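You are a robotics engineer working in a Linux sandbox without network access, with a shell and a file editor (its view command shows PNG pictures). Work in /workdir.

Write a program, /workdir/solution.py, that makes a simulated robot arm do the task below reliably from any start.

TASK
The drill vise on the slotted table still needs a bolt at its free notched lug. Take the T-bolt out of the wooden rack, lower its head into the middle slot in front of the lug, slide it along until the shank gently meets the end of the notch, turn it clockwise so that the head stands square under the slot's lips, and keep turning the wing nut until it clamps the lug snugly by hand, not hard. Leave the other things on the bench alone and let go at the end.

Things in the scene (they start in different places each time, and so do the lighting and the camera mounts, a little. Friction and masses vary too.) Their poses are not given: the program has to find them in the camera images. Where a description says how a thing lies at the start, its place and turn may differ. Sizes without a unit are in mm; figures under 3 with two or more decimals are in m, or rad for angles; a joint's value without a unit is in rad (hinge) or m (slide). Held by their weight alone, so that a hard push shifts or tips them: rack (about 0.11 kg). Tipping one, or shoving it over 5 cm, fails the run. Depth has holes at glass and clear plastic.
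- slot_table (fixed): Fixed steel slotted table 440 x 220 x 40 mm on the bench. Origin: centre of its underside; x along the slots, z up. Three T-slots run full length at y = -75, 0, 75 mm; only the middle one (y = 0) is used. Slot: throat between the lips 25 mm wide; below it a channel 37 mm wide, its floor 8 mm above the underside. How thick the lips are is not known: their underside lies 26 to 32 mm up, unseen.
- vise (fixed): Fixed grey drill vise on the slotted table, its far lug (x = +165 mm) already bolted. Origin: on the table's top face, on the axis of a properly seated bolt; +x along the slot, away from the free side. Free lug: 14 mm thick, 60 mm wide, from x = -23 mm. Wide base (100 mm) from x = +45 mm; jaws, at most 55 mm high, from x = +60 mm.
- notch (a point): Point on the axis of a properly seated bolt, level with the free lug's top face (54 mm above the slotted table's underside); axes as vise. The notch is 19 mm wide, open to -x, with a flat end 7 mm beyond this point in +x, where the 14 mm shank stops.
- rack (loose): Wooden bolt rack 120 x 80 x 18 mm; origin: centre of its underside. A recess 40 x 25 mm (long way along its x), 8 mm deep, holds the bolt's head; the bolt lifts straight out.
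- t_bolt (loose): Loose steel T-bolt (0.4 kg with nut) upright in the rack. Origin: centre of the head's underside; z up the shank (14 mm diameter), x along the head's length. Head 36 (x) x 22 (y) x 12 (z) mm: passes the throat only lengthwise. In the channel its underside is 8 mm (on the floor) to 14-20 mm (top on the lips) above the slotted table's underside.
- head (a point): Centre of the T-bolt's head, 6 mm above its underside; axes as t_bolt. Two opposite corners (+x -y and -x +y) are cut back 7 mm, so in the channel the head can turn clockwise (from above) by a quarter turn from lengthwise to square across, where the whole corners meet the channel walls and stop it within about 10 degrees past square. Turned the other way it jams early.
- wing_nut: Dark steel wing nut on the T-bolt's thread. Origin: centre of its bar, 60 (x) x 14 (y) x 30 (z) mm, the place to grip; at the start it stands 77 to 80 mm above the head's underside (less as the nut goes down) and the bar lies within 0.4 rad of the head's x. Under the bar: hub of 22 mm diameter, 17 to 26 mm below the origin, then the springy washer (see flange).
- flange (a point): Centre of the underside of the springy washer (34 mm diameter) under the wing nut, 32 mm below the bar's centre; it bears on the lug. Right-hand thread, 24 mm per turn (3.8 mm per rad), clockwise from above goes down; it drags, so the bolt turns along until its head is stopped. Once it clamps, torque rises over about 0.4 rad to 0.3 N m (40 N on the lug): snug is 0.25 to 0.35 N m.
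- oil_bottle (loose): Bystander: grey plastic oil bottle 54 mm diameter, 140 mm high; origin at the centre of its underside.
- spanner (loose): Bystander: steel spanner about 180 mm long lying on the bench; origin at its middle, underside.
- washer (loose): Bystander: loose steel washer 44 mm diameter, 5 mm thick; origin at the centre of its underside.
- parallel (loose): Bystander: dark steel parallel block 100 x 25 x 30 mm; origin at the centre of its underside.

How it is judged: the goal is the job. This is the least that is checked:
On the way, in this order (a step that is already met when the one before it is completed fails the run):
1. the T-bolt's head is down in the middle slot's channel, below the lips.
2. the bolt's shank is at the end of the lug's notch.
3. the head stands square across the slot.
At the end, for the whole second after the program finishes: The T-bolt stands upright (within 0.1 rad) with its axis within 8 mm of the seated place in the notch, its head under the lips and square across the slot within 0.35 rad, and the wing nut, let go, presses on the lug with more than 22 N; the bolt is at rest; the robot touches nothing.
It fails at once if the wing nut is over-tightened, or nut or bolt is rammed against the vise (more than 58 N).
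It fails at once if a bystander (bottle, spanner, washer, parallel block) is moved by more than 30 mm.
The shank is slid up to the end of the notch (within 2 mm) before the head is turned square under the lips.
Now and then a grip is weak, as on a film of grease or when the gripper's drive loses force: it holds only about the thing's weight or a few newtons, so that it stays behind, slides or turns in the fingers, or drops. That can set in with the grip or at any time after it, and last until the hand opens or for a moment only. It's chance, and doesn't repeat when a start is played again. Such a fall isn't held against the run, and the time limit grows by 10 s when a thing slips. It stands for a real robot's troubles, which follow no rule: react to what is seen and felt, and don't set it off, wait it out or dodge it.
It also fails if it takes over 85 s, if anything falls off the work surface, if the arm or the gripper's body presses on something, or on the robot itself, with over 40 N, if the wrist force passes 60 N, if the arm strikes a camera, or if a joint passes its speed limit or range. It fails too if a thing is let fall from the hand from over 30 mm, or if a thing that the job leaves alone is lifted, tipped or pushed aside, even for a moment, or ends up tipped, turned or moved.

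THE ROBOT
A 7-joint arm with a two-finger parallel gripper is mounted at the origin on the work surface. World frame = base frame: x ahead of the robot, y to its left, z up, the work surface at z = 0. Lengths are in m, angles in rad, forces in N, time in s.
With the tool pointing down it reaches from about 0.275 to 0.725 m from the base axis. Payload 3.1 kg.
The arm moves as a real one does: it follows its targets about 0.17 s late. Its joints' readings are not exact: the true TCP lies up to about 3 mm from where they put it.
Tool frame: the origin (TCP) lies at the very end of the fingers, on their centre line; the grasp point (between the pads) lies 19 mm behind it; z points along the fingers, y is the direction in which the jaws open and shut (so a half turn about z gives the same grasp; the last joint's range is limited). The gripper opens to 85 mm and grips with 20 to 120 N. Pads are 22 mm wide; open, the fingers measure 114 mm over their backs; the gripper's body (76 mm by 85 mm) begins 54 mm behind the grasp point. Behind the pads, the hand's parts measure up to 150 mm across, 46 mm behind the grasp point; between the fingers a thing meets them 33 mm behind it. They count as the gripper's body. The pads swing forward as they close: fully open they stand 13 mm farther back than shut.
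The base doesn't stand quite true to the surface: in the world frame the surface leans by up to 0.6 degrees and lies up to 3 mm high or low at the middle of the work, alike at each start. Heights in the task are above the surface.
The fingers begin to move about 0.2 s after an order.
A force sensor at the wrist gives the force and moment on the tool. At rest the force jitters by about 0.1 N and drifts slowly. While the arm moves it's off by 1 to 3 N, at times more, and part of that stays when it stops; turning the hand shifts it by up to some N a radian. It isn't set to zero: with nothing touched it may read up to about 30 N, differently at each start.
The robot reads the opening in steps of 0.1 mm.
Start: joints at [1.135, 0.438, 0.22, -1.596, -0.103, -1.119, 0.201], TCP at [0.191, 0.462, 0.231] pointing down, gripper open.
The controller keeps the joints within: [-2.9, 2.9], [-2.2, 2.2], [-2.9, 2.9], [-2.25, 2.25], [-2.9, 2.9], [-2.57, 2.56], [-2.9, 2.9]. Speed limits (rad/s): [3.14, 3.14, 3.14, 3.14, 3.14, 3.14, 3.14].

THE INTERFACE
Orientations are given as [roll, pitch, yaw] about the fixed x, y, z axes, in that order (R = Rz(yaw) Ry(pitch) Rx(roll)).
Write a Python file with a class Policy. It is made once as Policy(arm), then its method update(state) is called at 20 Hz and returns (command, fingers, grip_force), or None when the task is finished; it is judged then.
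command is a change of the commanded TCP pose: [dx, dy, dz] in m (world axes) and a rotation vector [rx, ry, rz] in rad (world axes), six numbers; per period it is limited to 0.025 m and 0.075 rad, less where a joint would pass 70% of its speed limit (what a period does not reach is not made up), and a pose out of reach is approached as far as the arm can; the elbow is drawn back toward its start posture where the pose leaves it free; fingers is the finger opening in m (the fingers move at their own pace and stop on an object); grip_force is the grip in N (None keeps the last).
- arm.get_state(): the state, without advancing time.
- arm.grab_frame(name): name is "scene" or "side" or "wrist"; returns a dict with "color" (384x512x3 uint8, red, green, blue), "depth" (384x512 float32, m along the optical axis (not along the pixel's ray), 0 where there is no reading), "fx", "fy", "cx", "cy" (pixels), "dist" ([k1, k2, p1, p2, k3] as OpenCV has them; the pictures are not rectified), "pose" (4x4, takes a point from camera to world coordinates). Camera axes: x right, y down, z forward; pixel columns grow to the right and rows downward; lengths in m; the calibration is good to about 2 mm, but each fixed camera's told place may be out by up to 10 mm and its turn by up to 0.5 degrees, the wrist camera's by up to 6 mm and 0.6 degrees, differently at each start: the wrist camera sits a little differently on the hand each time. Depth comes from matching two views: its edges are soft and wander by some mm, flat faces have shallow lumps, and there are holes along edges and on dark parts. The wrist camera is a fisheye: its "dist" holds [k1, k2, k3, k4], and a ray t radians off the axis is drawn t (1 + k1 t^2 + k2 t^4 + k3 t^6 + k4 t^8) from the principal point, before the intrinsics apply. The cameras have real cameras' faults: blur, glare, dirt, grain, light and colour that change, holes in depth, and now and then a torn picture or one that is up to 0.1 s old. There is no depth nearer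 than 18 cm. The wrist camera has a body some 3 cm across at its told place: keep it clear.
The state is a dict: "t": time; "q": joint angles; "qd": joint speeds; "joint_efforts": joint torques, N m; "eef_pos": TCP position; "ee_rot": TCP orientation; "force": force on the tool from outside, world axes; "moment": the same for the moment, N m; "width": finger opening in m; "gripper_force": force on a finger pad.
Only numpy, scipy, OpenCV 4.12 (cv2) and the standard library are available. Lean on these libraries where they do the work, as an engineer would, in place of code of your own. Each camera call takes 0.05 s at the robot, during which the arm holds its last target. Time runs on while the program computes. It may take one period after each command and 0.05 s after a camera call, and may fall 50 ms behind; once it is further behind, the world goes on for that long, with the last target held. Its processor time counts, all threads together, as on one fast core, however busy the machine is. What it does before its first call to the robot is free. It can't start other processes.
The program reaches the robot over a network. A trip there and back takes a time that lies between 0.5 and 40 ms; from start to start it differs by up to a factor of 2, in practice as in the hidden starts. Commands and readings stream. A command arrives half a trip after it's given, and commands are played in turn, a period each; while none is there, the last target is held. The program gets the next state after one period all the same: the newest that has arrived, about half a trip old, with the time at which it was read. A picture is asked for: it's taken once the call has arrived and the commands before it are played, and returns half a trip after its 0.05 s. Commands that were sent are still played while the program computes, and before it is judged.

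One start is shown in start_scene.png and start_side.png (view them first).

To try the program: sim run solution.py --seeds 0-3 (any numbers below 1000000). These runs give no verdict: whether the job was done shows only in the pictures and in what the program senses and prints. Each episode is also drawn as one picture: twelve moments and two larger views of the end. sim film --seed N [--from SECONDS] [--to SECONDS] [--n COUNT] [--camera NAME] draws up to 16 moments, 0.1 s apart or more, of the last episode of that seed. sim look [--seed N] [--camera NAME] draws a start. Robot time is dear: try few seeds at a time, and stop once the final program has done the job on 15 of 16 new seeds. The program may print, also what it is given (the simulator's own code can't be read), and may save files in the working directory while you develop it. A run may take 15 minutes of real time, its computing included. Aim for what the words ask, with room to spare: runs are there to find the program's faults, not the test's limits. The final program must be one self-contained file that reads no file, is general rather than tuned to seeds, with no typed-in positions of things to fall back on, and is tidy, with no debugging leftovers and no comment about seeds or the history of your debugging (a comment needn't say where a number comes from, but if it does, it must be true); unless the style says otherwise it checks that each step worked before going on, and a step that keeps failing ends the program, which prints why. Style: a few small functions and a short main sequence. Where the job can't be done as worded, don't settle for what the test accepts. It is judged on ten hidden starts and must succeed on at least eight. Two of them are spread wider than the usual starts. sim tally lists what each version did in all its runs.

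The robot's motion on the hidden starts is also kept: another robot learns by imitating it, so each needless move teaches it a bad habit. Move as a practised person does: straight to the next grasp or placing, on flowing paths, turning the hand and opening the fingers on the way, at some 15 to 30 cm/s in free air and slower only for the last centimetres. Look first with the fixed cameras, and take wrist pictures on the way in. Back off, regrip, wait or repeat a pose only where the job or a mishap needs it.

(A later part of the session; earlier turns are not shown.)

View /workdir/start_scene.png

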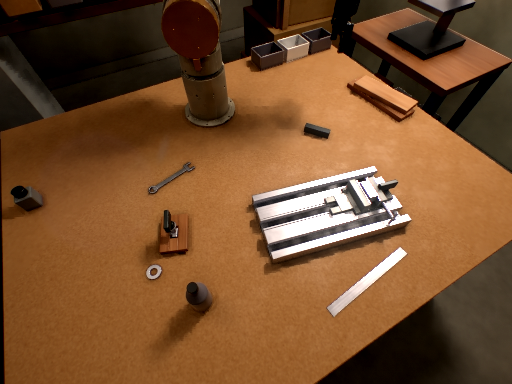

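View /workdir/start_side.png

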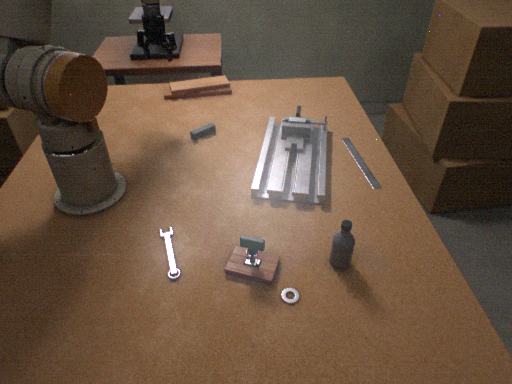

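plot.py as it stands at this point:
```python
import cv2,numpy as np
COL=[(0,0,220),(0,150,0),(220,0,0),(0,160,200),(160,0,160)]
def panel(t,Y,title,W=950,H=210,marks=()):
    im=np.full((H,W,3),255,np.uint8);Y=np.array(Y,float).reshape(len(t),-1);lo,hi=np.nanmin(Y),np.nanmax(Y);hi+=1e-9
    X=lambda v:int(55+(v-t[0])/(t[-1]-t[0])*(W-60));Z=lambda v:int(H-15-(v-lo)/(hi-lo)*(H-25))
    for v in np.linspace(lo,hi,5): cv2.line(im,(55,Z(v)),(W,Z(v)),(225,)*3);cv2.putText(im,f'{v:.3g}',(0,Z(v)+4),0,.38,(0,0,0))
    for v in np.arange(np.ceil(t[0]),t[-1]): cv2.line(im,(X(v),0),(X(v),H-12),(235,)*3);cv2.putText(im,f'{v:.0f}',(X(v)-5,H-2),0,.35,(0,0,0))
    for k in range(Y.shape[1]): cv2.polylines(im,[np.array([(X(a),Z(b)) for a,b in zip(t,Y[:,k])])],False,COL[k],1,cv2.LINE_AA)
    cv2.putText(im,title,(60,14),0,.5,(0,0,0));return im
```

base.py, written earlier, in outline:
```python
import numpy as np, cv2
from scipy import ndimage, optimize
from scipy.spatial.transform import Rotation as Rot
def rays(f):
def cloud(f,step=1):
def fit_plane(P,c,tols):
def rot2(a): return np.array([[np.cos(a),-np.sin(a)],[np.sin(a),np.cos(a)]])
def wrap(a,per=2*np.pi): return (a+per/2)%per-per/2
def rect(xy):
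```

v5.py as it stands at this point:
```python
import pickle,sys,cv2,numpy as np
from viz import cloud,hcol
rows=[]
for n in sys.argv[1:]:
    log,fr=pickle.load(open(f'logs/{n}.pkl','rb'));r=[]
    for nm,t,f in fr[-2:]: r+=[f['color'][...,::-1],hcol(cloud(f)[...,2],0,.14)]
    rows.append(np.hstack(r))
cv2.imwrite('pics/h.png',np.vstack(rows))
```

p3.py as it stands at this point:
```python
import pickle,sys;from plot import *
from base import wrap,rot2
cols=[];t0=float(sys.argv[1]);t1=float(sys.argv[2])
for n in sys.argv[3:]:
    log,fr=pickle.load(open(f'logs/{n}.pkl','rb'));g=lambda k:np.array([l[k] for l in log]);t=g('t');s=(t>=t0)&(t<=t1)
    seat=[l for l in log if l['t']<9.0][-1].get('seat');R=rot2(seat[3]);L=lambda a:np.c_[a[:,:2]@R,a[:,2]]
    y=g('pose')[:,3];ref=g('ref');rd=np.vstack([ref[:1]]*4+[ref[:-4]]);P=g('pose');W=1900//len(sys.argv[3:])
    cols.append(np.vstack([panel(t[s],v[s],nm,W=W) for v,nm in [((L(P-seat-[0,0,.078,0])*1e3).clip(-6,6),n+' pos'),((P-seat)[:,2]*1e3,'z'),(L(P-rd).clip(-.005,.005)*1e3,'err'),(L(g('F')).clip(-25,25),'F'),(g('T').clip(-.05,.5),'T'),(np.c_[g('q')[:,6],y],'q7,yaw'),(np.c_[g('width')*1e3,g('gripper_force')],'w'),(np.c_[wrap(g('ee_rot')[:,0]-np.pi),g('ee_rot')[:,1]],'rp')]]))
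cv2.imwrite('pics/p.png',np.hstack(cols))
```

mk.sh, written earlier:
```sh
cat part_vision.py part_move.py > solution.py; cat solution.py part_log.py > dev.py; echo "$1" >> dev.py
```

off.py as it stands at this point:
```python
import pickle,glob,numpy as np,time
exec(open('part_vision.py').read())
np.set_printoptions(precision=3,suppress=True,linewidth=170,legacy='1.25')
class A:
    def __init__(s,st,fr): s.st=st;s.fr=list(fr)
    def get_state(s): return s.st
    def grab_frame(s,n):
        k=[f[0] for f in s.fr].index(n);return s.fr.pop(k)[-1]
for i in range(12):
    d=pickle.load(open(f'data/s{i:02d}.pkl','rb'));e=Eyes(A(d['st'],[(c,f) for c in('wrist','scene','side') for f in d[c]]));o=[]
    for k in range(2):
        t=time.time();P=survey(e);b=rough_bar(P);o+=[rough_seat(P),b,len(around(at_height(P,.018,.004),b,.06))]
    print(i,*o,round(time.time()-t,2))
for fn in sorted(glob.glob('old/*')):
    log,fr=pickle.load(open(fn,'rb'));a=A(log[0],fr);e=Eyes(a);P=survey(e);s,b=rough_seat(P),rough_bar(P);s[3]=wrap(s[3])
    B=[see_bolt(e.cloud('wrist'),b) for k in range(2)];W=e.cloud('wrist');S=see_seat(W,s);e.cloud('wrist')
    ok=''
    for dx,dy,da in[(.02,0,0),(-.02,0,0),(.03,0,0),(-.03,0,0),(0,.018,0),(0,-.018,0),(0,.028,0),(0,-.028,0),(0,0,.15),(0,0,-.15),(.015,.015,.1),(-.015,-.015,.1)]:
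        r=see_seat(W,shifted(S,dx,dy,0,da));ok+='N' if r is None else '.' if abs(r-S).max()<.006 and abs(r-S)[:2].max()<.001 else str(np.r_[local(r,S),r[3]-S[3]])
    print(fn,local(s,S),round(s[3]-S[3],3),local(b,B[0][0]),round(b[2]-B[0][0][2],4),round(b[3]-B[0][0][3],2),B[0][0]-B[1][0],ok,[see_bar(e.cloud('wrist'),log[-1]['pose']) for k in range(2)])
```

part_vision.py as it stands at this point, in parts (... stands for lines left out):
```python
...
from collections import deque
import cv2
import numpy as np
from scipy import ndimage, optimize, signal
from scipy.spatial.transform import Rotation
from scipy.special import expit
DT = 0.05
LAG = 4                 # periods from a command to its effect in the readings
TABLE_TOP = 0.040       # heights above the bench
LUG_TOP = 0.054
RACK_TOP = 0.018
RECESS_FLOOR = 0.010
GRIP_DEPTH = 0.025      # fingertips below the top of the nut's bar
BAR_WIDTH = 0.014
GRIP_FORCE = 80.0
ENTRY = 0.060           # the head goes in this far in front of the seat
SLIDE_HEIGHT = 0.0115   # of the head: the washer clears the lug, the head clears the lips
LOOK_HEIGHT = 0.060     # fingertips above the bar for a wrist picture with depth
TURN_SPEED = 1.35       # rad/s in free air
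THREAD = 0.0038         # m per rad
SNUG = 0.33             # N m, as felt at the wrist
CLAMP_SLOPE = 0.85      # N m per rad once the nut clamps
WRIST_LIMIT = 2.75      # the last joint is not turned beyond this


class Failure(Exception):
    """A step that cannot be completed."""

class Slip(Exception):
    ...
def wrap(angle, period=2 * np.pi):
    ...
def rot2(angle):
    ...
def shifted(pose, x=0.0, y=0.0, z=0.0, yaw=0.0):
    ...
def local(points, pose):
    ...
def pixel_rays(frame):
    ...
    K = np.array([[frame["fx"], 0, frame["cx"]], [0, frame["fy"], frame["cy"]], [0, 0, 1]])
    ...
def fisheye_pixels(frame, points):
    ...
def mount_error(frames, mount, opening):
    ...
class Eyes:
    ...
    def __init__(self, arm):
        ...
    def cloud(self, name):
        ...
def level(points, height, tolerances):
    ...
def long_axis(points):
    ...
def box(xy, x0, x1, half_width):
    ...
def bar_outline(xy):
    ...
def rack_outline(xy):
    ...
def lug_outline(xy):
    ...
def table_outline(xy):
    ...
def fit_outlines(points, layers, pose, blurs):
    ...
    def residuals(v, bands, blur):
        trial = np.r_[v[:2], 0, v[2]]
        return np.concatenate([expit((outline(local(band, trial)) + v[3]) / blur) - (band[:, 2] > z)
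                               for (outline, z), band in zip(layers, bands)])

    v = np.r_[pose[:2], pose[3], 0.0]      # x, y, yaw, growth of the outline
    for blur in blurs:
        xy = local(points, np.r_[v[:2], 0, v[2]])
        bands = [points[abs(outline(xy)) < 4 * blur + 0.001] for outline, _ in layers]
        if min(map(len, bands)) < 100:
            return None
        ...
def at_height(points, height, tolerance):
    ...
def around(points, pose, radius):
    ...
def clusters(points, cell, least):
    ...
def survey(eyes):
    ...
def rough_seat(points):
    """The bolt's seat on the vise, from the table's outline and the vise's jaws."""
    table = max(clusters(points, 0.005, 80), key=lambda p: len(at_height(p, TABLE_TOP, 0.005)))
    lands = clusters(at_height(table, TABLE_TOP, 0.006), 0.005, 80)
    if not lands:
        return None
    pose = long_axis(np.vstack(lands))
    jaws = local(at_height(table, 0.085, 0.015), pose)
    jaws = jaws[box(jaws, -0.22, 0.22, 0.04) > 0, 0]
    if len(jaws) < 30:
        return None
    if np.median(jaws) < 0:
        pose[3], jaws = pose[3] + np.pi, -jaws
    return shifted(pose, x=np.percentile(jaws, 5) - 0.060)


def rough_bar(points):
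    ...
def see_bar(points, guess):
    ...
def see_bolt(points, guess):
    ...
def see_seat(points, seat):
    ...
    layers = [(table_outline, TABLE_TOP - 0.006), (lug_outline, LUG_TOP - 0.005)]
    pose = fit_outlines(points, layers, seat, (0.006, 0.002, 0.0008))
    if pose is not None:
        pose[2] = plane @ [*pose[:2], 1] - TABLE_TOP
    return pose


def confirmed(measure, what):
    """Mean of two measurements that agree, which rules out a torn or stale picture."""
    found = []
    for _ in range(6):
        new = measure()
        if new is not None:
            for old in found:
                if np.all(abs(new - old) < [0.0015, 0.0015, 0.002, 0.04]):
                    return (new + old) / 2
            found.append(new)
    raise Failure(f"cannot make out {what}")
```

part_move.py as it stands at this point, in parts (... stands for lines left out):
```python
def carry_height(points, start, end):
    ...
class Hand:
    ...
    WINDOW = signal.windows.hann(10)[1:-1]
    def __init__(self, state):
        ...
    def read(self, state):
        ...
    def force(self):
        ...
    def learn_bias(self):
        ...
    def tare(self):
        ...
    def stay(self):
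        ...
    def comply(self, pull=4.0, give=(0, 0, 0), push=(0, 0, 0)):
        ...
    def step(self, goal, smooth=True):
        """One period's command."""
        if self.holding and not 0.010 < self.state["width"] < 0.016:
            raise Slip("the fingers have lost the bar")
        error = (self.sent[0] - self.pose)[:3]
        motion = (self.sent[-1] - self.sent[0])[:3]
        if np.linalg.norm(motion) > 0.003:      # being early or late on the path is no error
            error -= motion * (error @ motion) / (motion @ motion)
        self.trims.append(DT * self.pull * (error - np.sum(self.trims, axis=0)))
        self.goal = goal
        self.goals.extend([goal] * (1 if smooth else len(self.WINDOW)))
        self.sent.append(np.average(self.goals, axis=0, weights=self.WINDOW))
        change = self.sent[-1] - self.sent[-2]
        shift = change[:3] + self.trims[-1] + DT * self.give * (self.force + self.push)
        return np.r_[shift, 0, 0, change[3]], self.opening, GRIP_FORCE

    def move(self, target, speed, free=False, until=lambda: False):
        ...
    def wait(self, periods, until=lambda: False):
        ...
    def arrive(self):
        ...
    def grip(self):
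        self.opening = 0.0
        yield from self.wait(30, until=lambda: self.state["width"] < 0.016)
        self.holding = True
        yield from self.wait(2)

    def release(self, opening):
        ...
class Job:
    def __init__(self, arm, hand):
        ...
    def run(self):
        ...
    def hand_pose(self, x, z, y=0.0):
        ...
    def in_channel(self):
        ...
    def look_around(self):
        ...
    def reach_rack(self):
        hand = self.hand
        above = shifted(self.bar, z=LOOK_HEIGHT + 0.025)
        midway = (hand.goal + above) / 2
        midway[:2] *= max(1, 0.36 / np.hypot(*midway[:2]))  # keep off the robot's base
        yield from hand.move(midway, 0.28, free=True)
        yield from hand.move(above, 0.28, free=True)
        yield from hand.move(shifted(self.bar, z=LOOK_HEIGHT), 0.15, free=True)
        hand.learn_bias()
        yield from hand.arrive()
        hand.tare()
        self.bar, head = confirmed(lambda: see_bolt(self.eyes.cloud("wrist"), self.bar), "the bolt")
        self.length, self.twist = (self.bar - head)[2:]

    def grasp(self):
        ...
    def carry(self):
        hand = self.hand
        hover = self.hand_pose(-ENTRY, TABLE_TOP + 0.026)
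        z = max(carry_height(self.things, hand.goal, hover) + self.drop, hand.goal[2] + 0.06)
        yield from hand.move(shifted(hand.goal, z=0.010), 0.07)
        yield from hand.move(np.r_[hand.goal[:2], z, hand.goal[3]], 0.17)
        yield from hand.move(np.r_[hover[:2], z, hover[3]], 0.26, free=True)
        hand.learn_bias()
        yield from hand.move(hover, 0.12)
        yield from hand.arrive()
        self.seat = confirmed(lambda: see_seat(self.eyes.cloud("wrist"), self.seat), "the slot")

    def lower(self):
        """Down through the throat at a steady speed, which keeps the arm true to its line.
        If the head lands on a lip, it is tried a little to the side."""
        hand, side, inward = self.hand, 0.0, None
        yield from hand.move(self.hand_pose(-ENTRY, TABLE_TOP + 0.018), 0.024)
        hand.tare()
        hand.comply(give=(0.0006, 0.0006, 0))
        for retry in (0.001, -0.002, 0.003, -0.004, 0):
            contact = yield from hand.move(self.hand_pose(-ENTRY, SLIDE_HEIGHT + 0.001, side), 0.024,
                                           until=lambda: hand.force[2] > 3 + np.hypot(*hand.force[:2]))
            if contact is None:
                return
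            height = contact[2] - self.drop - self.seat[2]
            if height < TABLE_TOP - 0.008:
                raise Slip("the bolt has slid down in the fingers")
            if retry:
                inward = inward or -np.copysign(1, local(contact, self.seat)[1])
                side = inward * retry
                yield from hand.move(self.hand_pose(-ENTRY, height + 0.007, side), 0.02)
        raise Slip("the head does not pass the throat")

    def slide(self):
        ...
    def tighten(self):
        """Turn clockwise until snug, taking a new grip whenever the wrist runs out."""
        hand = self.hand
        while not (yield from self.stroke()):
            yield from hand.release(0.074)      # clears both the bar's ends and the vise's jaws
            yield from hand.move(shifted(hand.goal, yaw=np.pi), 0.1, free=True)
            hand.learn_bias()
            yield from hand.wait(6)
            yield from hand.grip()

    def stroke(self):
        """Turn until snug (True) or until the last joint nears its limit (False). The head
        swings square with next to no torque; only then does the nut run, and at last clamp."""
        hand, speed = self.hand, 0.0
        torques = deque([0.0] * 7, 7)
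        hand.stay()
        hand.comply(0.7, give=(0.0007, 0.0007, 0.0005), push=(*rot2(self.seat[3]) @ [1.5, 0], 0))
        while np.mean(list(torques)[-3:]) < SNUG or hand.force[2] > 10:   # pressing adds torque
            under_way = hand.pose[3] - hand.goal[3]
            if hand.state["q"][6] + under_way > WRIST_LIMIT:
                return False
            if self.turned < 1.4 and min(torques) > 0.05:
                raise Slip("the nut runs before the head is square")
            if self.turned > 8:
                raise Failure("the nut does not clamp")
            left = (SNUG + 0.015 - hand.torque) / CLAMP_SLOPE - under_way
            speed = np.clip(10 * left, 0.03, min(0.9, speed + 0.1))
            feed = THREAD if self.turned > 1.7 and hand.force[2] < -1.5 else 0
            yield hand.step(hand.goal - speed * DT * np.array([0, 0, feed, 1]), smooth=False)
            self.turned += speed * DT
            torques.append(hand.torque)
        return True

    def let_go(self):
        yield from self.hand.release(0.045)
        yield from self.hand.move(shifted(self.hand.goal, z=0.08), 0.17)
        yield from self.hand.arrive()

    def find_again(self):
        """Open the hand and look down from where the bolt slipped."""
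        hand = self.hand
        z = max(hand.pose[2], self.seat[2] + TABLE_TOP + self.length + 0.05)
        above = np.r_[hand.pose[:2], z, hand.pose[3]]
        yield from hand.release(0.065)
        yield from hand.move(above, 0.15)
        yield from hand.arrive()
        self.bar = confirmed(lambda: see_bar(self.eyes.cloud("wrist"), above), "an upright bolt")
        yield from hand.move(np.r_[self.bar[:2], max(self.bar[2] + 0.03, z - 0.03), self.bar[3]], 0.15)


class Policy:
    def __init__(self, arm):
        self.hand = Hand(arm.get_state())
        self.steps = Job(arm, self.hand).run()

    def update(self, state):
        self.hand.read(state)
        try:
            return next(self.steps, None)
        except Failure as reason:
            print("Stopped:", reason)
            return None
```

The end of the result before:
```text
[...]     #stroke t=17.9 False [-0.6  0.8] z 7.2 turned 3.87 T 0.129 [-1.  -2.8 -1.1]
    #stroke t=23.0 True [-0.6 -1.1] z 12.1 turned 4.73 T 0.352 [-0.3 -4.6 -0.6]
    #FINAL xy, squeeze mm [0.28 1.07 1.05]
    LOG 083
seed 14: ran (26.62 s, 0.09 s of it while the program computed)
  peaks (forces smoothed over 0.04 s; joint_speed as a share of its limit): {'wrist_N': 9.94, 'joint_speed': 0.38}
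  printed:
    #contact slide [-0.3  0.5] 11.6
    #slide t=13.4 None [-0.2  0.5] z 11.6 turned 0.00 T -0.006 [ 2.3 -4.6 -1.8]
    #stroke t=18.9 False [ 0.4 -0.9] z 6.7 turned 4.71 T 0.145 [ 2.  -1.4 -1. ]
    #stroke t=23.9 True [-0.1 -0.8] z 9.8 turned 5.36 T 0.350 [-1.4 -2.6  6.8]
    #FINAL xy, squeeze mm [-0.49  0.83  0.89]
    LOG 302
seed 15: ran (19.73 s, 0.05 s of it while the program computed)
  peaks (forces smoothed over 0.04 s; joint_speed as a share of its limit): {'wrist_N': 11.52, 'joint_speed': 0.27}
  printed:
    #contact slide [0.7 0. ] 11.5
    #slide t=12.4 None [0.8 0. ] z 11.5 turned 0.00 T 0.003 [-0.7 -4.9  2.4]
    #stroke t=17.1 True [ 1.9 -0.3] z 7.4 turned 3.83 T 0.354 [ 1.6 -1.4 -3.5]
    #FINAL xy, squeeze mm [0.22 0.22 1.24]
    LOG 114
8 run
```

```bash
cd /workdir; cat > p5.py <<'E'
import pickle,glob,sys;from plot import *
from base import wrap
ims=[]
for fn in sys.argv[1:]:
    log,fr=pickle.load(open(f'logs/{fn}.pkl','rb'));g=lambda k:np.array([l[k] for l in log]);t=g('t');y=g('pose')[:,3];w=g('width')
    m=(w<.0135)&(t>11.5);dy=np.r_[0,-np.diff(y)]*m;a=np.cumsum(dy)[m]
    ims.append(np.hstack([panel(a,g('T')[m],fn,H=230),panel(a,g('F')[m].clip(-12,12),'F',H=230)]))
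cv2.imwrite('pics/p.png',np.vstack(ims))
E
python3 p5.py 000 227 169 327 201 083 302 114
```

View /workdir/pics/p.png

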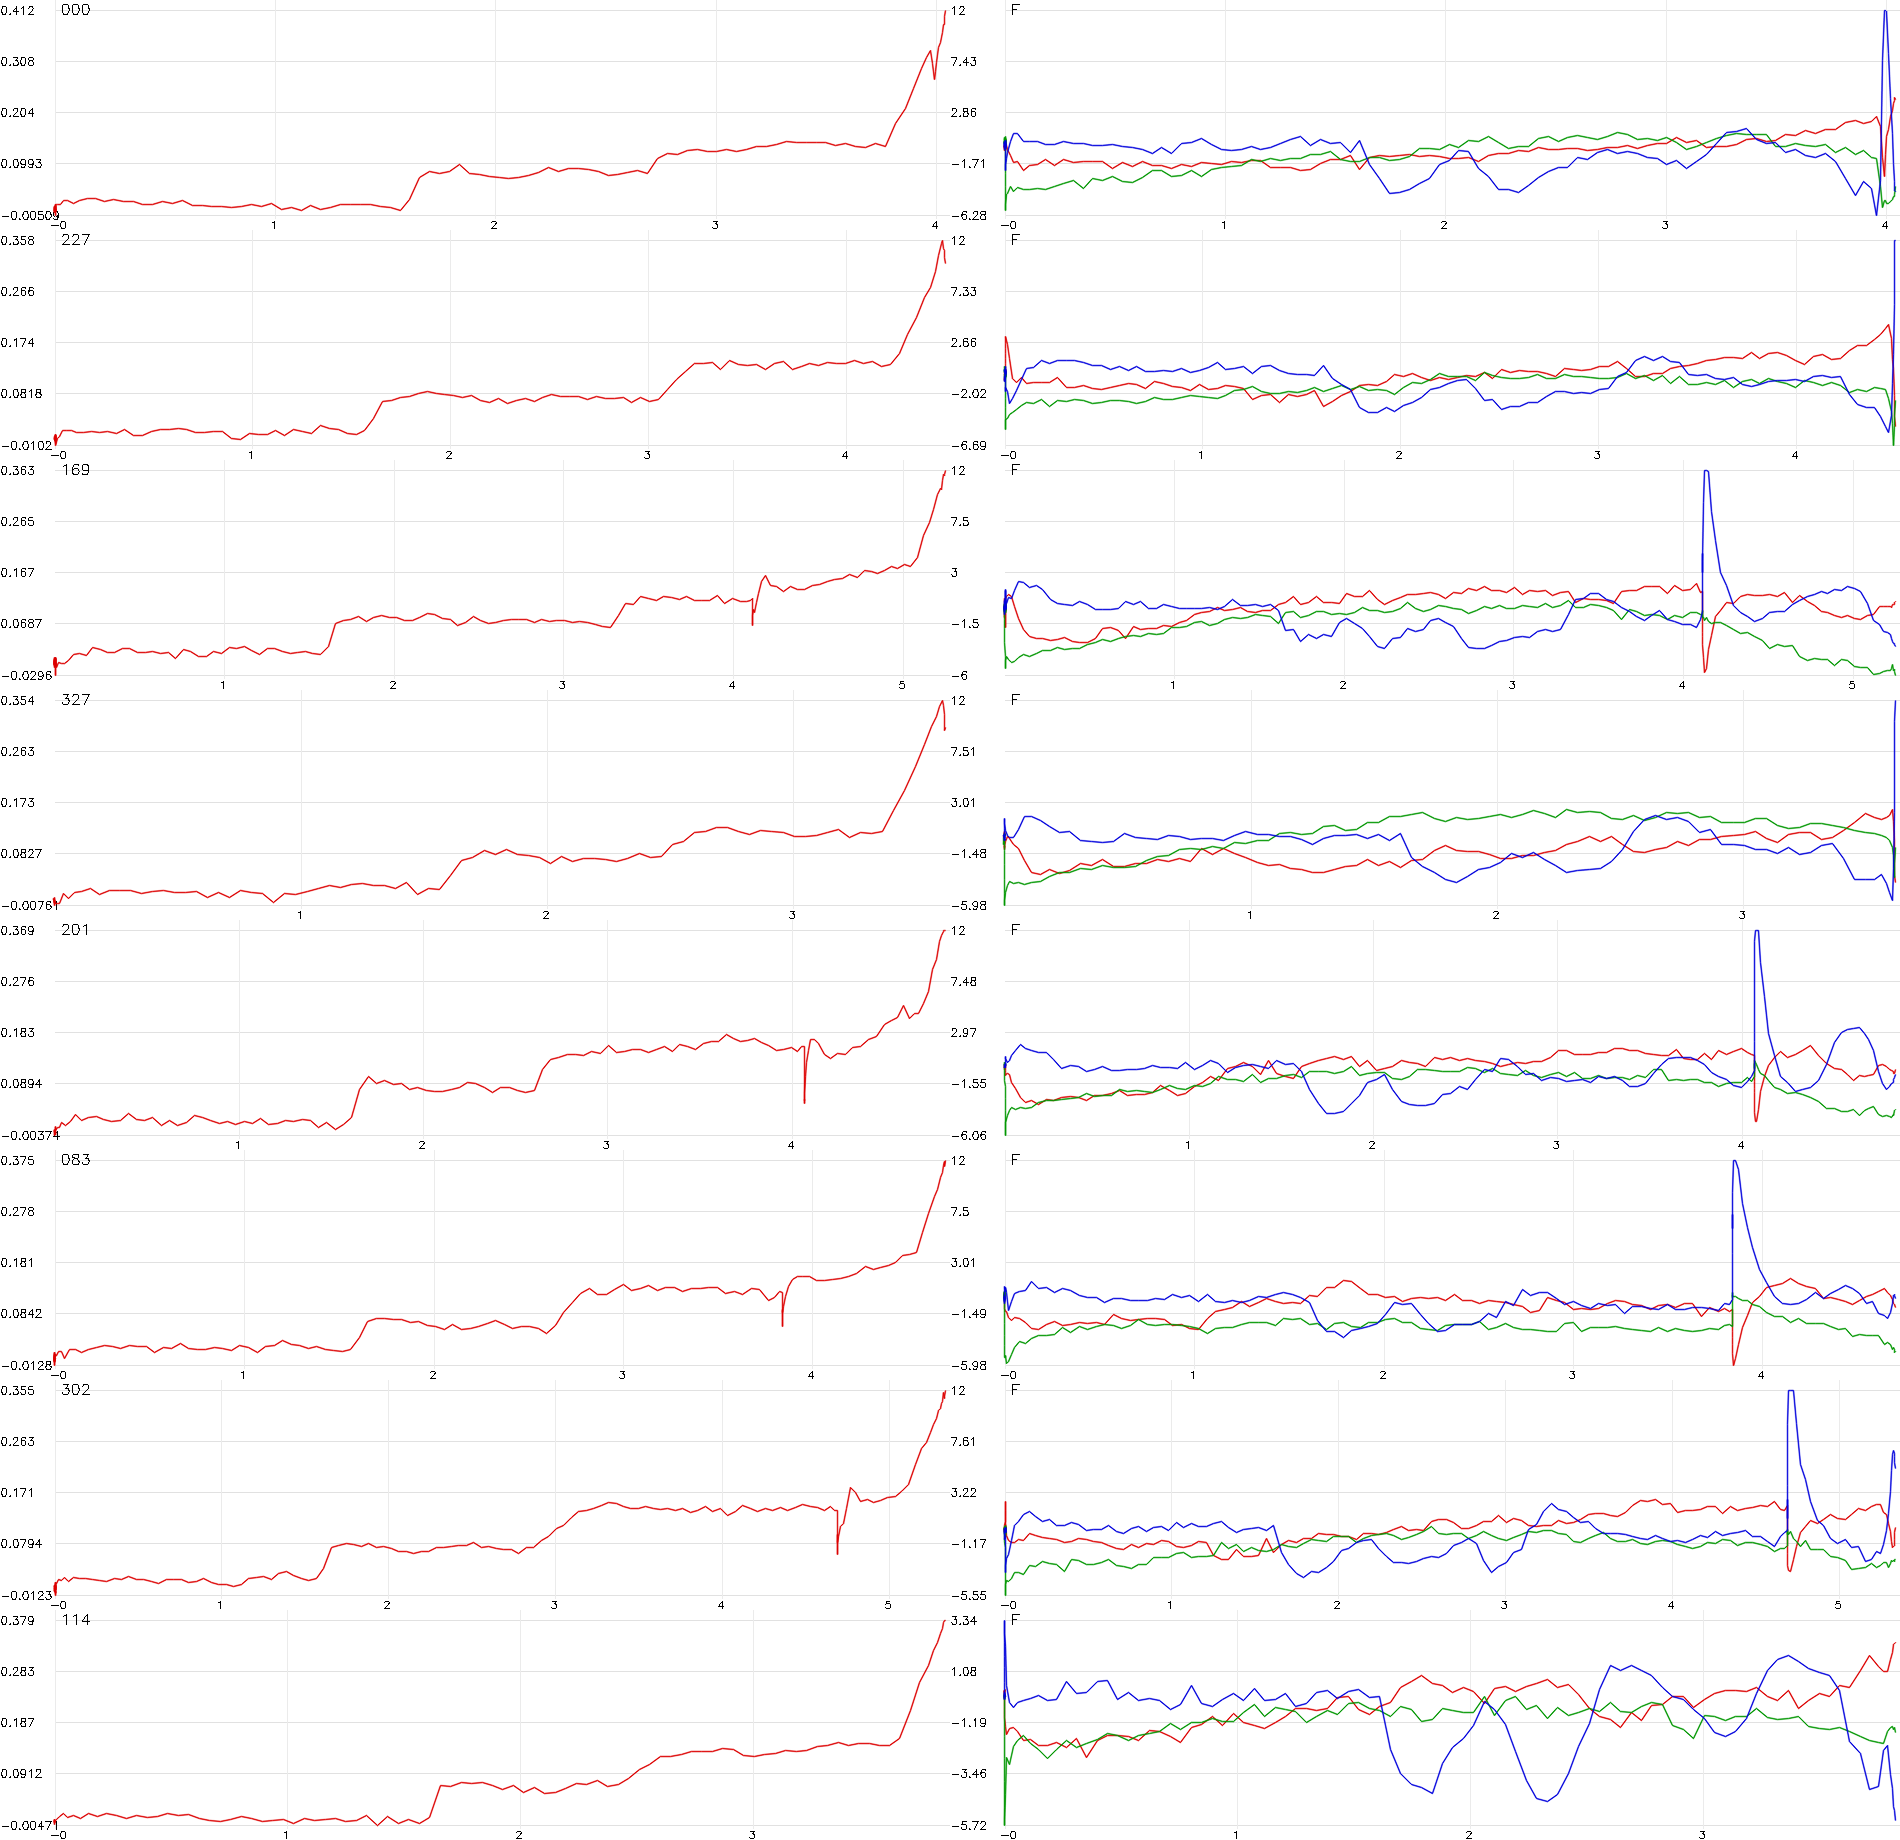

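```bash
cd /workdir; python3 - <<'E'
s=open('part_vision.py').read()
s=s.replace('SNUG = 0.33             # N m, as felt at the wrist','DRAG = 0.07             # N m that the thread takes without clamping\nSNUG = DRAG + 0.30')
s=s.replace('CLAMP_SLOPE = 0.85 ','CLAMP_SLOPE = 0.95 ')
open('part_vision.py','w').write(s)
s=open('part_move.py').read()
s=s.replace('give=(0.0007, 0.0007, 0.0005)','give=(0.001, 0.001, 0.0005)')
s=s.replace('min(torques) > 0.05:','min(torques) > 0.75 * DRAG:')
s=s.replace("yield from hand.move(shifted(hand.goal, yaw=np.pi), 0.1, free=True)","yield from hand.move(np.r_[self.seat[:2], hand.goal[2:] + [0, np.pi]], 0.1, free=True)")
open('part_move.py','w').write(s)
E
rm logs/*; i=16; for f in "FAULT=[('carry',0.0,0.9,0.0148)]" "FAULT=[('carry',1.1,0.3,0.0148)]" "FAULT=[('lower',1.6,0.15,0.0148)]" "FAULT=[('stroke',2.5,0.6,0.02)]" "BIAS=0.003"; do echo "== $f"; sh mk.sh "$f"; sim run dev.py --seeds $i | grep -v "1 run"; i=$((i+1)); done
```

```text
== FAULT=[('carry',0.0,0.9,0.0148)]
seed 16: ran (9.97 s)
  peaks (forces smoothed over 0.04 s; joint_speed as a share of its limit): {'wrist_N': 4.81, 'joint_speed': 0.24}
  printed:
    #inject ('carry', 0.0, 0.9, 0.0148) 5.6833
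    Taking hold again: the fingers have lost the bar
    Stopped: cannot make out an upright bolt
    LOG 257
seed 16 drawn, picture: /workdir/pics/film_51_16.png
== FAULT=[('carry',1.1,0.3,0.0148)]
seed 17: ran (10.33 s)
  peaks (forces smoothed over 0.04 s; joint_speed as a share of its limit): {'wrist_N': 5.28, 'joint_speed': 0.23}
  printed:
    #inject ('carry', 1.1, 0.3, 0.0148) 6.7167
    Taking hold again: the fingers have lost the bar
    Stopped: cannot make out an upright bolt
    LOG 594
seed 17 drawn, picture: /workdir/pics/film_52_17.png
== FAULT=[('lower',1.6,0.15,0.0148)]
seed 18: ran (29.96 s, 0.08 s of it while the program computed)
  peaks (forces smoothed over 0.04 s; joint_speed as a share of its limit): {'wrist_N': 48.71, 'joint_speed': 0.38}
  printed:
    #inject ('lower', 1.6, 0.15, 0.0148) 9.8
    #contact lower [-60.1   0.6] 33.3
    #contact lower [-59.7  -3.5] 32.1
    #contact lower [-59.9  -0.1] 31.8
    Taking hold again: the bolt has slid down in the fingers
    #contact slide [-0.2  0. ] 11.5
    #slide t=18.4 None [-0.1  0. ] z 11.5 turned 0.00 T 0.001 [-0.6 -4.  -0.3]
    #stroke t=22.9 False [ 1.  -0.2] z 7.5 turned 3.87 T 0.138 [ 0.5 -1.7 -0.6]
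    #stroke t=27.3 True [ 0.5 -0.7] z 11.1 turned 4.09 T 0.400 [ 0.5 -3.2 -1.3]
    #FINAL xy, squeeze mm [-0.21  0.41  1.02]
    LOG 271
seed 18 drawn, picture: /workdir/pics/film_53_18.png
== FAULT=[('stroke',2.5,0.6,0.02)]
seed 19: ran (28.49 s, 0.05 s of it while the program computed)
  peaks (forces smoothed over 0.04 s; joint_speed as a share of its limit): {'wrist_N': 11.53, 'joint_speed': 0.39}
  printed:
    #contact slide [-0.8 -0.4] 11.6
    #slide t=13.0 None [-0.6 -0.4] z 11.6 turned 0.00 T -0.006 [-0.1 -4.3  1.7]
    #inject ('stroke', 2.5, 0.6, 0.02) 15.525
    Taking hold again: the fingers have lost the bar
    #stroke t=21.4 False [-1.7  0.9] z 7.2 turned 3.82 T 0.133 [-1.7 -1.4  1.7]
    #stroke t=25.8 True [ 0.3 -0.5] z 11.4 turned 4.12 T 0.378 [ 1.8 -3.8 -1.7]
    #FINAL xy, squeeze mm [-0.34  0.49  1.2 ]
    LOG 198
seed 19 drawn, picture: /workdir/pics/film_54_19.png
== BIAS=0.003
seed 20: ran (22.52 s, 0.05 s of it while the program computed)
  peaks (forces smoothed over 0.04 s; joint_speed as a share of its limit): {'wrist_N': 14.57, 'joint_speed': 0.33}
  printed:
    #contact lower [-60.   -0.4] 40.5
    #contact lower [-59.9  -0.2] 40.5
    #contact slide [-0.  -0.8] 13.1
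    #slide t=14.8 None [ 0.1 -0.8] z 13.1 turned 0.00 T 0.018 [-1.9 -5.3  0.7]
    #stroke t=19.9 True [ 1.6 -1.8] z 8.3 turned 3.83 T 0.407 [ 6.8 -5.4 -0.6]
    #FINAL xy, squeeze mm [0.42 0.39 1.5 ]
    LOG 515
seed 20 drawn, picture: /workdir/pics/film_55_20.png
```

```bash
cd /workdir; python3 v5.py 257 594; sim film --seed 16 --from 5.5 --to 9.5 --n 12 --camera side; python3 p3.py 7.5 16 271 515
```

View /workdir/pics/h.png

View /workdir/pics/p.png

```text
picture: /workdir/pics/part_0_16.png
```

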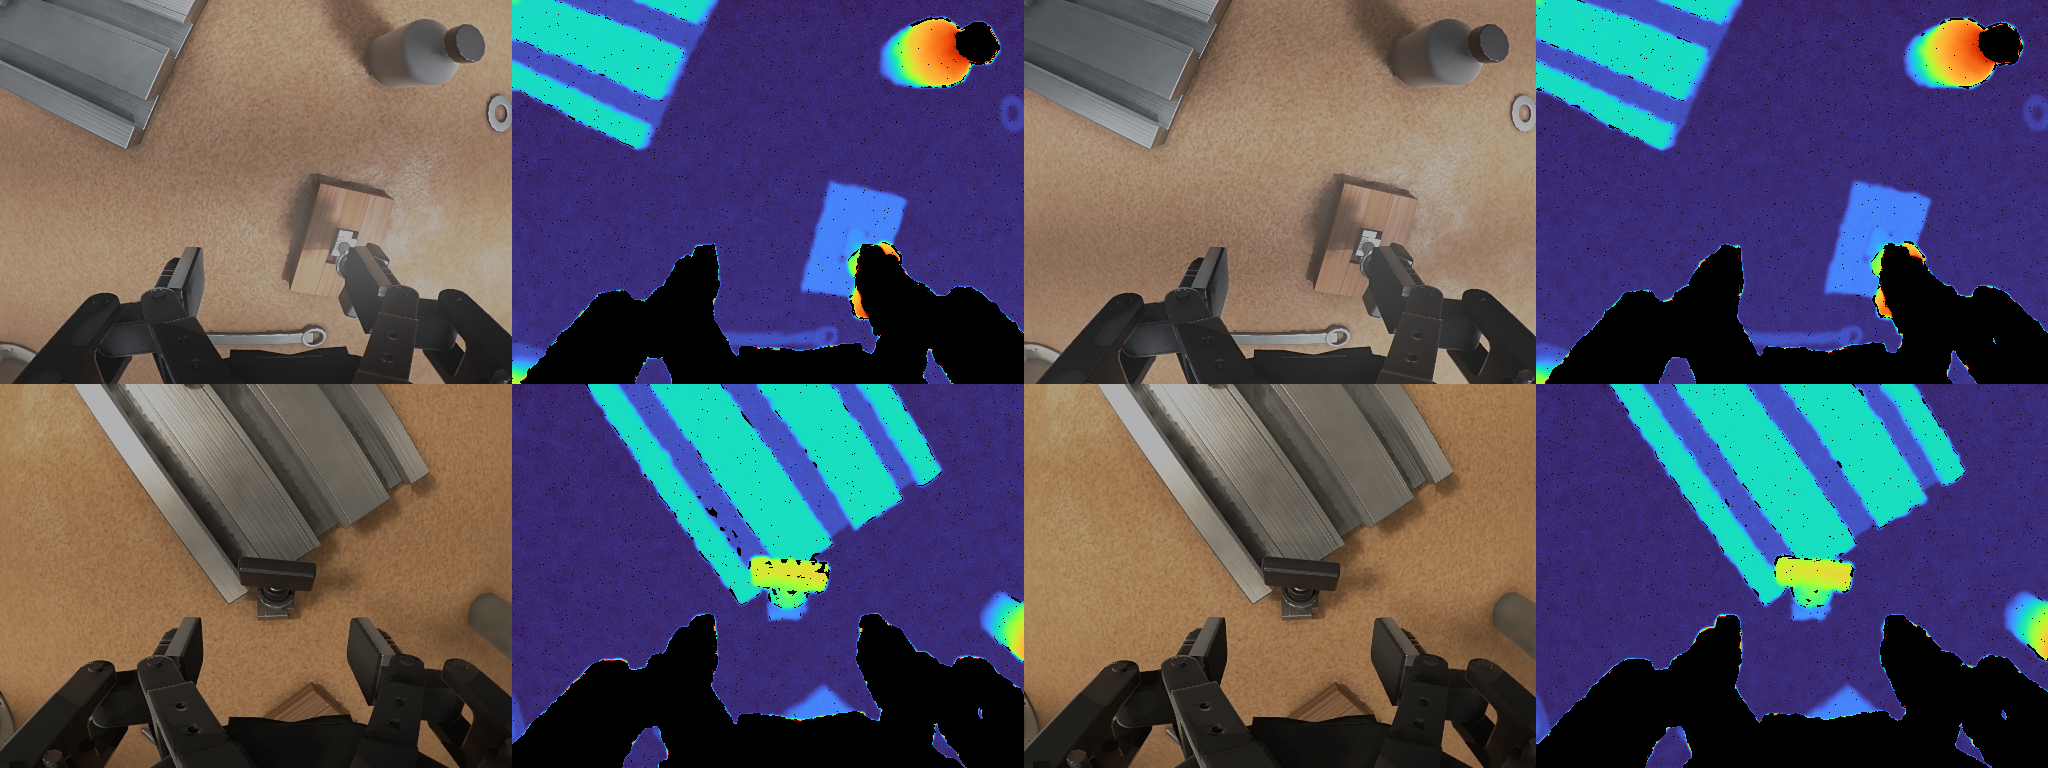

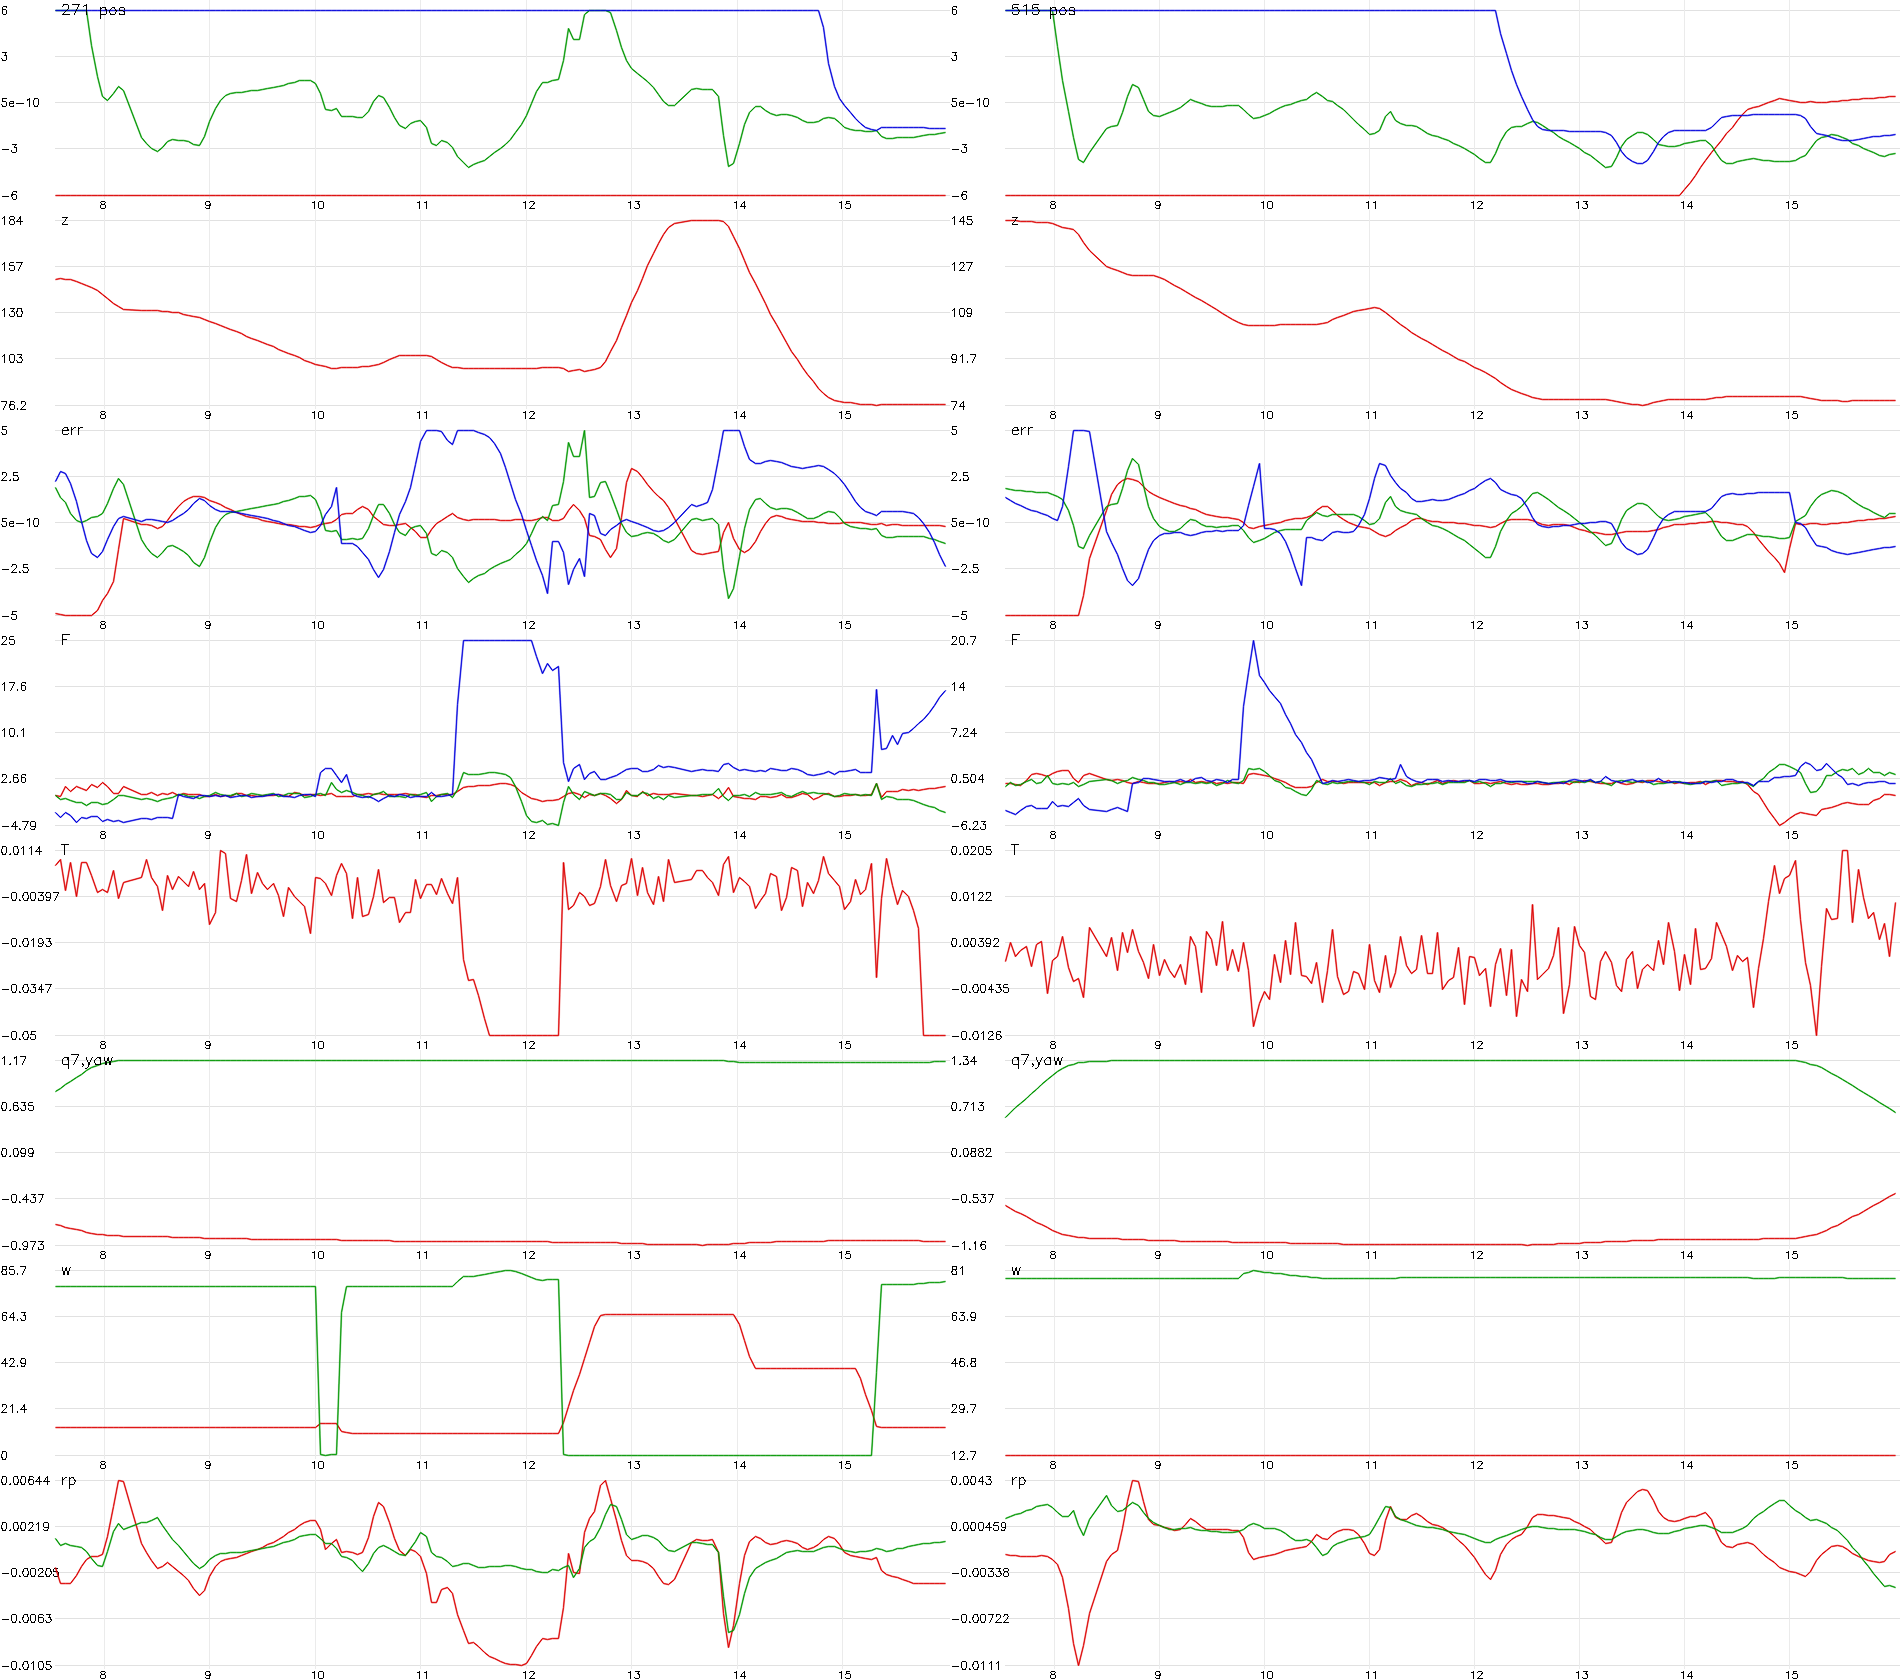

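```bash
cd /workdir; cp logs/* old/; python3 - <<'E'
s=open('part_move.py').read()
s=s.replace('not 0.010 < self.state["width"] < 0.016','not 0.0115 < self.state["width"] < 0.016')
s=s.replace('''        yield from self.wait(30, until=lambda: self.state["width"] < 0.016)
        self.holding = True
        yield from self.wait(2)
''','''        firm = lambda: self.state["width"] < 0.016 and self.state["gripper_force"] > GRIP_FORCE / 2
        yield from self.wait(24, until=firm)
        if not firm():
            raise Slip("the fingers do not close firmly on the bar")
        self.holding = True
        yield self.step(self.goal)
''')
a=s.index('        hand, side, inward');b=s.index('    def slide')
s=s[:a]+'''        hand, side, inward, speed = self.hand, 0.0, None, 0.024
        yield from hand.move(self.hand_pose(-ENTRY, TABLE_TOP + 0.018), speed)
        hand.tare()
        hand.comply(give=(0.0006, 0.0006, 0.0004))
        for retry in (0.001, -0.002, 0.003, -0.004, 0):
            contact = yield from hand.move(self.hand_pose(-ENTRY, SLIDE_HEIGHT + 0.001, side), speed,
                                           until=lambda: hand.force[2] > 3 + np.hypot(*hand.force[:2]))
            if contact is None:
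                return
            height = contact[2] - self.drop - self.seat[2]
            if height < TABLE_TOP - 0.005:
                raise Slip("the bolt has slid down in the fingers")
            if retry:
                inward = inward or -np.copysign(1, local(contact, self.seat)[1])
                side, speed = inward * retry, 0.014
                yield from hand.move(self.hand_pose(-ENTRY, height + 0.004, side), 0.04)
                yield from hand.arrive()
                yield from hand.wait(10, until=lambda: hand.force[2] < 1)
        raise Slip("the head does not pass the throat")

'''+s[b:]
a=s.index('    def find_again');b=s.index('class Policy')
s=s[:a]+'''    def find_again(self):
        """Open the hand and look for the bolt where it slipped and where it was last taken."""
        hand = self.hand
        z = max(hand.pose[2], self.seat[2] + TABLE_TOP + self.length + 0.05)
        places = [hand.pose, self.bar]
        if not self.in_channel() and np.linalg.norm(local(hand.pose, self.bar)) < 0.06:
            places.reverse()
        yield from hand.release(0.065)
        for place in places:
            above = np.r_[place[:2], z, place[3]]
            yield from hand.move(np.r_[hand.goal[:2], z, hand.goal[3]], 0.15)
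            yield from hand.move(above, 0.2)
            yield from hand.arrive()
            bar = confirmed(lambda: see_bar(self.eyes.cloud("wrist"), above))
            if bar is not None:
                self.bar = bar
                yield from hand.move(np.r_[bar[:2], z - 0.02, bar[3]], 0.15)
                return
        raise Failure("the bolt has fallen and no longer stands upright")


'''+s[b:]
s=s.replace('''        self.bar, head = confirmed(lambda: see_bolt(self.eyes.cloud("wrist"), self.bar), "the bolt")
''','''        bolt = confirmed(lambda: see_bolt(self.eyes.cloud("wrist"), self.bar))
        if bolt is None:
            raise Failure("cannot make out the bolt in its rack")
        self.bar, head = bolt
''')
s=s.replace('''self.seat), "the slot")
''','''self.seat))
        if self.seat is None:
            raise Failure("cannot make out the slot and the lug")
''')
s=s.replace('''            torques.append(hand.torque)
        return True''','''            torques.append(hand.torque)
        print(f"Snug: {hand.torque - DRAG:.2f} N m over the thread's drag, after {self.turned:.1f} rad")
        return True''')
open('part_move.py','w').write(s)
s=open('part_vision.py').read()
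s=s.replace('def confirmed(measure, what):','def confirmed(measure):').replace('''    raise Failure(f"cannot make out {what}")''','    return None')
open('part_vision.py','w').write(s)
E
python3 - <<'E'
import pickle,glob,numpy as np
exec(open('/workdir/off.py').read().split('for i in range(12)')[0].replace("open('part","open('/workdir/part"))
for fn in sorted(glob.glob('/workdir/old/*')):
    log,fr=pickle.load(open(fn,'rb'));g=lambda k:np.array([l[k] for l in log]);w=g('width');m=(w<.0132)&(w>.0115);m&=np.roll(m,2)&np.roll(m,-2)
    e=Eyes(A(log[0],fr));P=survey(e);b=rough_bar(P)
    print(fn[-7:],'grip min',g('gripper_force')[m].min().round(1),'w',w[m].min(),'ridge',len(around(P[P[:,2]>.08],b,.05)),'wrist',len(at_height(around(e.cloud('wrist'),b,.05),.105,.01)))
E
rm logs/*; i=21; for f in "FAULT=[('carry',0.0,0.6,0.0148)]" "FAULT=[('lower',1.6,0.15,0.0148)]" "BIAS=-0.003"; do echo "== $f"; sh mk.sh "$f"; sim run dev.py --seeds $i | grep -v "1 run"; i=$((i+1)); done; sim tally
```

```text
000.pkl grip min 77.8 w 0.01254 ridge 376 wrist 1683
096.pkl grip min 77.9 w 0.012276 ridge 230 wrist 1791
136.pkl grip min 77.8 w 0.012672000000000001 ridge 155 wrist 1736
198.pkl grip min 77.8 w 0.012144 ridge 244 wrist 1581
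206.pkl grip min 77.9 w 0.012408 ridge 249 wrist 1795
227.pkl grip min 77.9 w 0.01254 ridge 279 wrist 1813
257.pkl grip min 77.9 w 0.012672000000000001 ridge 296 wrist 1615
271.pkl grip min 77.9 w 0.012276 ridge 303 wrist 1620
515.pkl grip min 77.9 w 0.01254 ridge 325 wrist 1597
519.pkl grip min 77.9 w 0.012276 ridge 227 wrist 1660
594.pkl grip min 77.9 w 0.012672000000000001 ridge 281 wrist 1685
== FAULT=[('carry',0.0,0.6,0.0148)]
seed 21: ran (29.64 s)
  peaks (forces smoothed over 0.04 s; joint_speed as a share of its limit): {'wrist_N': 11.61, 'joint_speed': 0.38}
  printed:
    #inject ('carry', 0.0, 0.6, 0.0148) 5.2667
    Taking hold again: the fingers have lost the bar
    #contact slide [ 0.8 -0.2] 11.6
    #slide t=17.0 None [ 1.  -0.2] z 11.6 turned 0.00 T 0.007 [-1.  -3.9  0.2]
    #stroke t=21.9 False [-0.6  1. ] z 6.6 turned 4.18 T 0.133 [-1.4 -2.4 -1.6]
    Snug: 0.31 N m over the thread's drag, after 5.0 rad
    #stroke t=27.0 True [-0.4 -1.4] z 10.3 turned 5.03 T 0.380 [-0.1 -3.9 -2.8]
    #FINAL xy, squeeze mm [0.41 0.37 1.3 ]
    LOG 252
seed 21 drawn, picture: /workdir/pics/film_56_21.png
== FAULT=[('lower',1.6,0.15,0.0148)]
seed 22: ran (24.63 s)
  peaks (forces smoothed over 0.04 s; joint_speed as a share of its limit): {'wrist_N': 13.81, 'joint_speed': 0.28}
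  printed:
    #inject ('lower', 1.6, 0.15, 0.0148) 10.45
    #contact lower [-60.   -0.4] 32.8
    Taking hold again: the bolt has slid down in the fingers
    #contact slide [0.1 0.1] 11.6
    #slide t=16.9 None [0.2 0.1] z 11.7 turned 0.00 T -0.004 [ 1.7 -3.9 -1.6]
    Snug: 0.32 N m over the thread's drag, after 3.9 rad
    #stroke t=22.0 True [ 0.1 -0.5] z 6.6 turned 3.94 T 0.395 [ 4.1 -5.6  1.9]
    #FINAL xy, squeeze mm [ 1.21 -0.25  1.73]
    LOG 199
seed 22 drawn, picture: /workdir/pics/film_57_22.png
== BIAS=-0.003
seed 23: ran (30.23 s)
  peaks (forces smoothed over 0.04 s; joint_speed as a share of its limit): {'wrist_N': 28.83, 'joint_speed': 0.38}
  printed:
    #contact lower [-59.4  -1.4] 39.9
    #contact lower [-60.    0.9] 39.7
    #contact lower [-59.4  -3.2] 39.9
    #contact slide [-0.8 -0. ] 11.5
    #slide t=18.2 None [-0.7 -0. ] z 11.5 turned 0.00 T -0.004 [-0.8 -4.2  1.2]
    #stroke t=22.7 False [2.2 0.1] z 7.6 turned 3.87 T 0.119 [ 0.6 -0.3 -0.6]
    Snug: 0.32 N m over the thread's drag, after 4.6 rad
    #stroke t=27.6 True [ 0.7 -0.4] z 10.9 turned 4.60 T 0.392 [-0.3 -3.6 -0.8]
    #FINAL xy, squeeze mm [0.28 0.39 1.05]
    LOG 619
seed 23 drawn, picture: /workdir/pics/film_58_23.png
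versions 1-4: 26 runs
version 5, dev.py: 4 runs, on seeds 0-3; peak wrist force 24 N, highest fall 1 mm, largest shift of a thing to be left alone 1 mm
version 6, dev.py: 6 runs, on seeds 4-9; peak wrist force 0 N, highest fall 0 mm, largest shift of a thing to be left alone 0 mm
version 7, dev.py: 6 runs, on seeds 4-9; peak wrist force 16 N, highest fall 15 mm, largest shift of a thing to be left alone 1 mm
version 8, dev.py: 8 runs, on seeds 8-15; peak wrist force 14 N, highest fall 0 mm, largest shift of a thing to be left alone 1 mm
version 9, dev.py: 1 runs, on seeds 16; peak wrist force 5 N, highest fall 0 mm, largest shift of a thing to be left alone 0 mm
version 10, dev.py: 1 runs, on seeds 17; peak wrist force 5 N, highest fall 52 mm, largest shift of a thing to be left alone 0 mm
version 11, dev.py: 1 runs, on seeds 18; peak wrist force 49 N, highest fall 14 mm, largest shift of a thing to be left alone 0 mm
version 12, dev.py: 1 runs, on seeds 19; peak wrist force 12 N, highest fall 0 mm, largest shift of a thing to be left alone 1 mm
version 13, dev.py: 1 runs, on seeds 20; peak wrist force 15 N, highest fall 0 mm, largest shift of a thing to be left alone 1 mm
version 14, dev.py: 1 runs, on seeds 21; peak wrist force 12 N, highest fall 0 mm, largest shift of a thing to be left alone 3 mm
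version 15, dev.py: 1 runs, on seeds 22; peak wrist force 14 N, highest fall 7 mm, largest shift of a thing to be left alone 1 mm
version 16, dev.py: 1 runs, on seeds 23; peak wrist force 29 N, highest fall 0 mm, largest shift of a thing to be left alone 1 mm
The program as it stands hasn't run.
```

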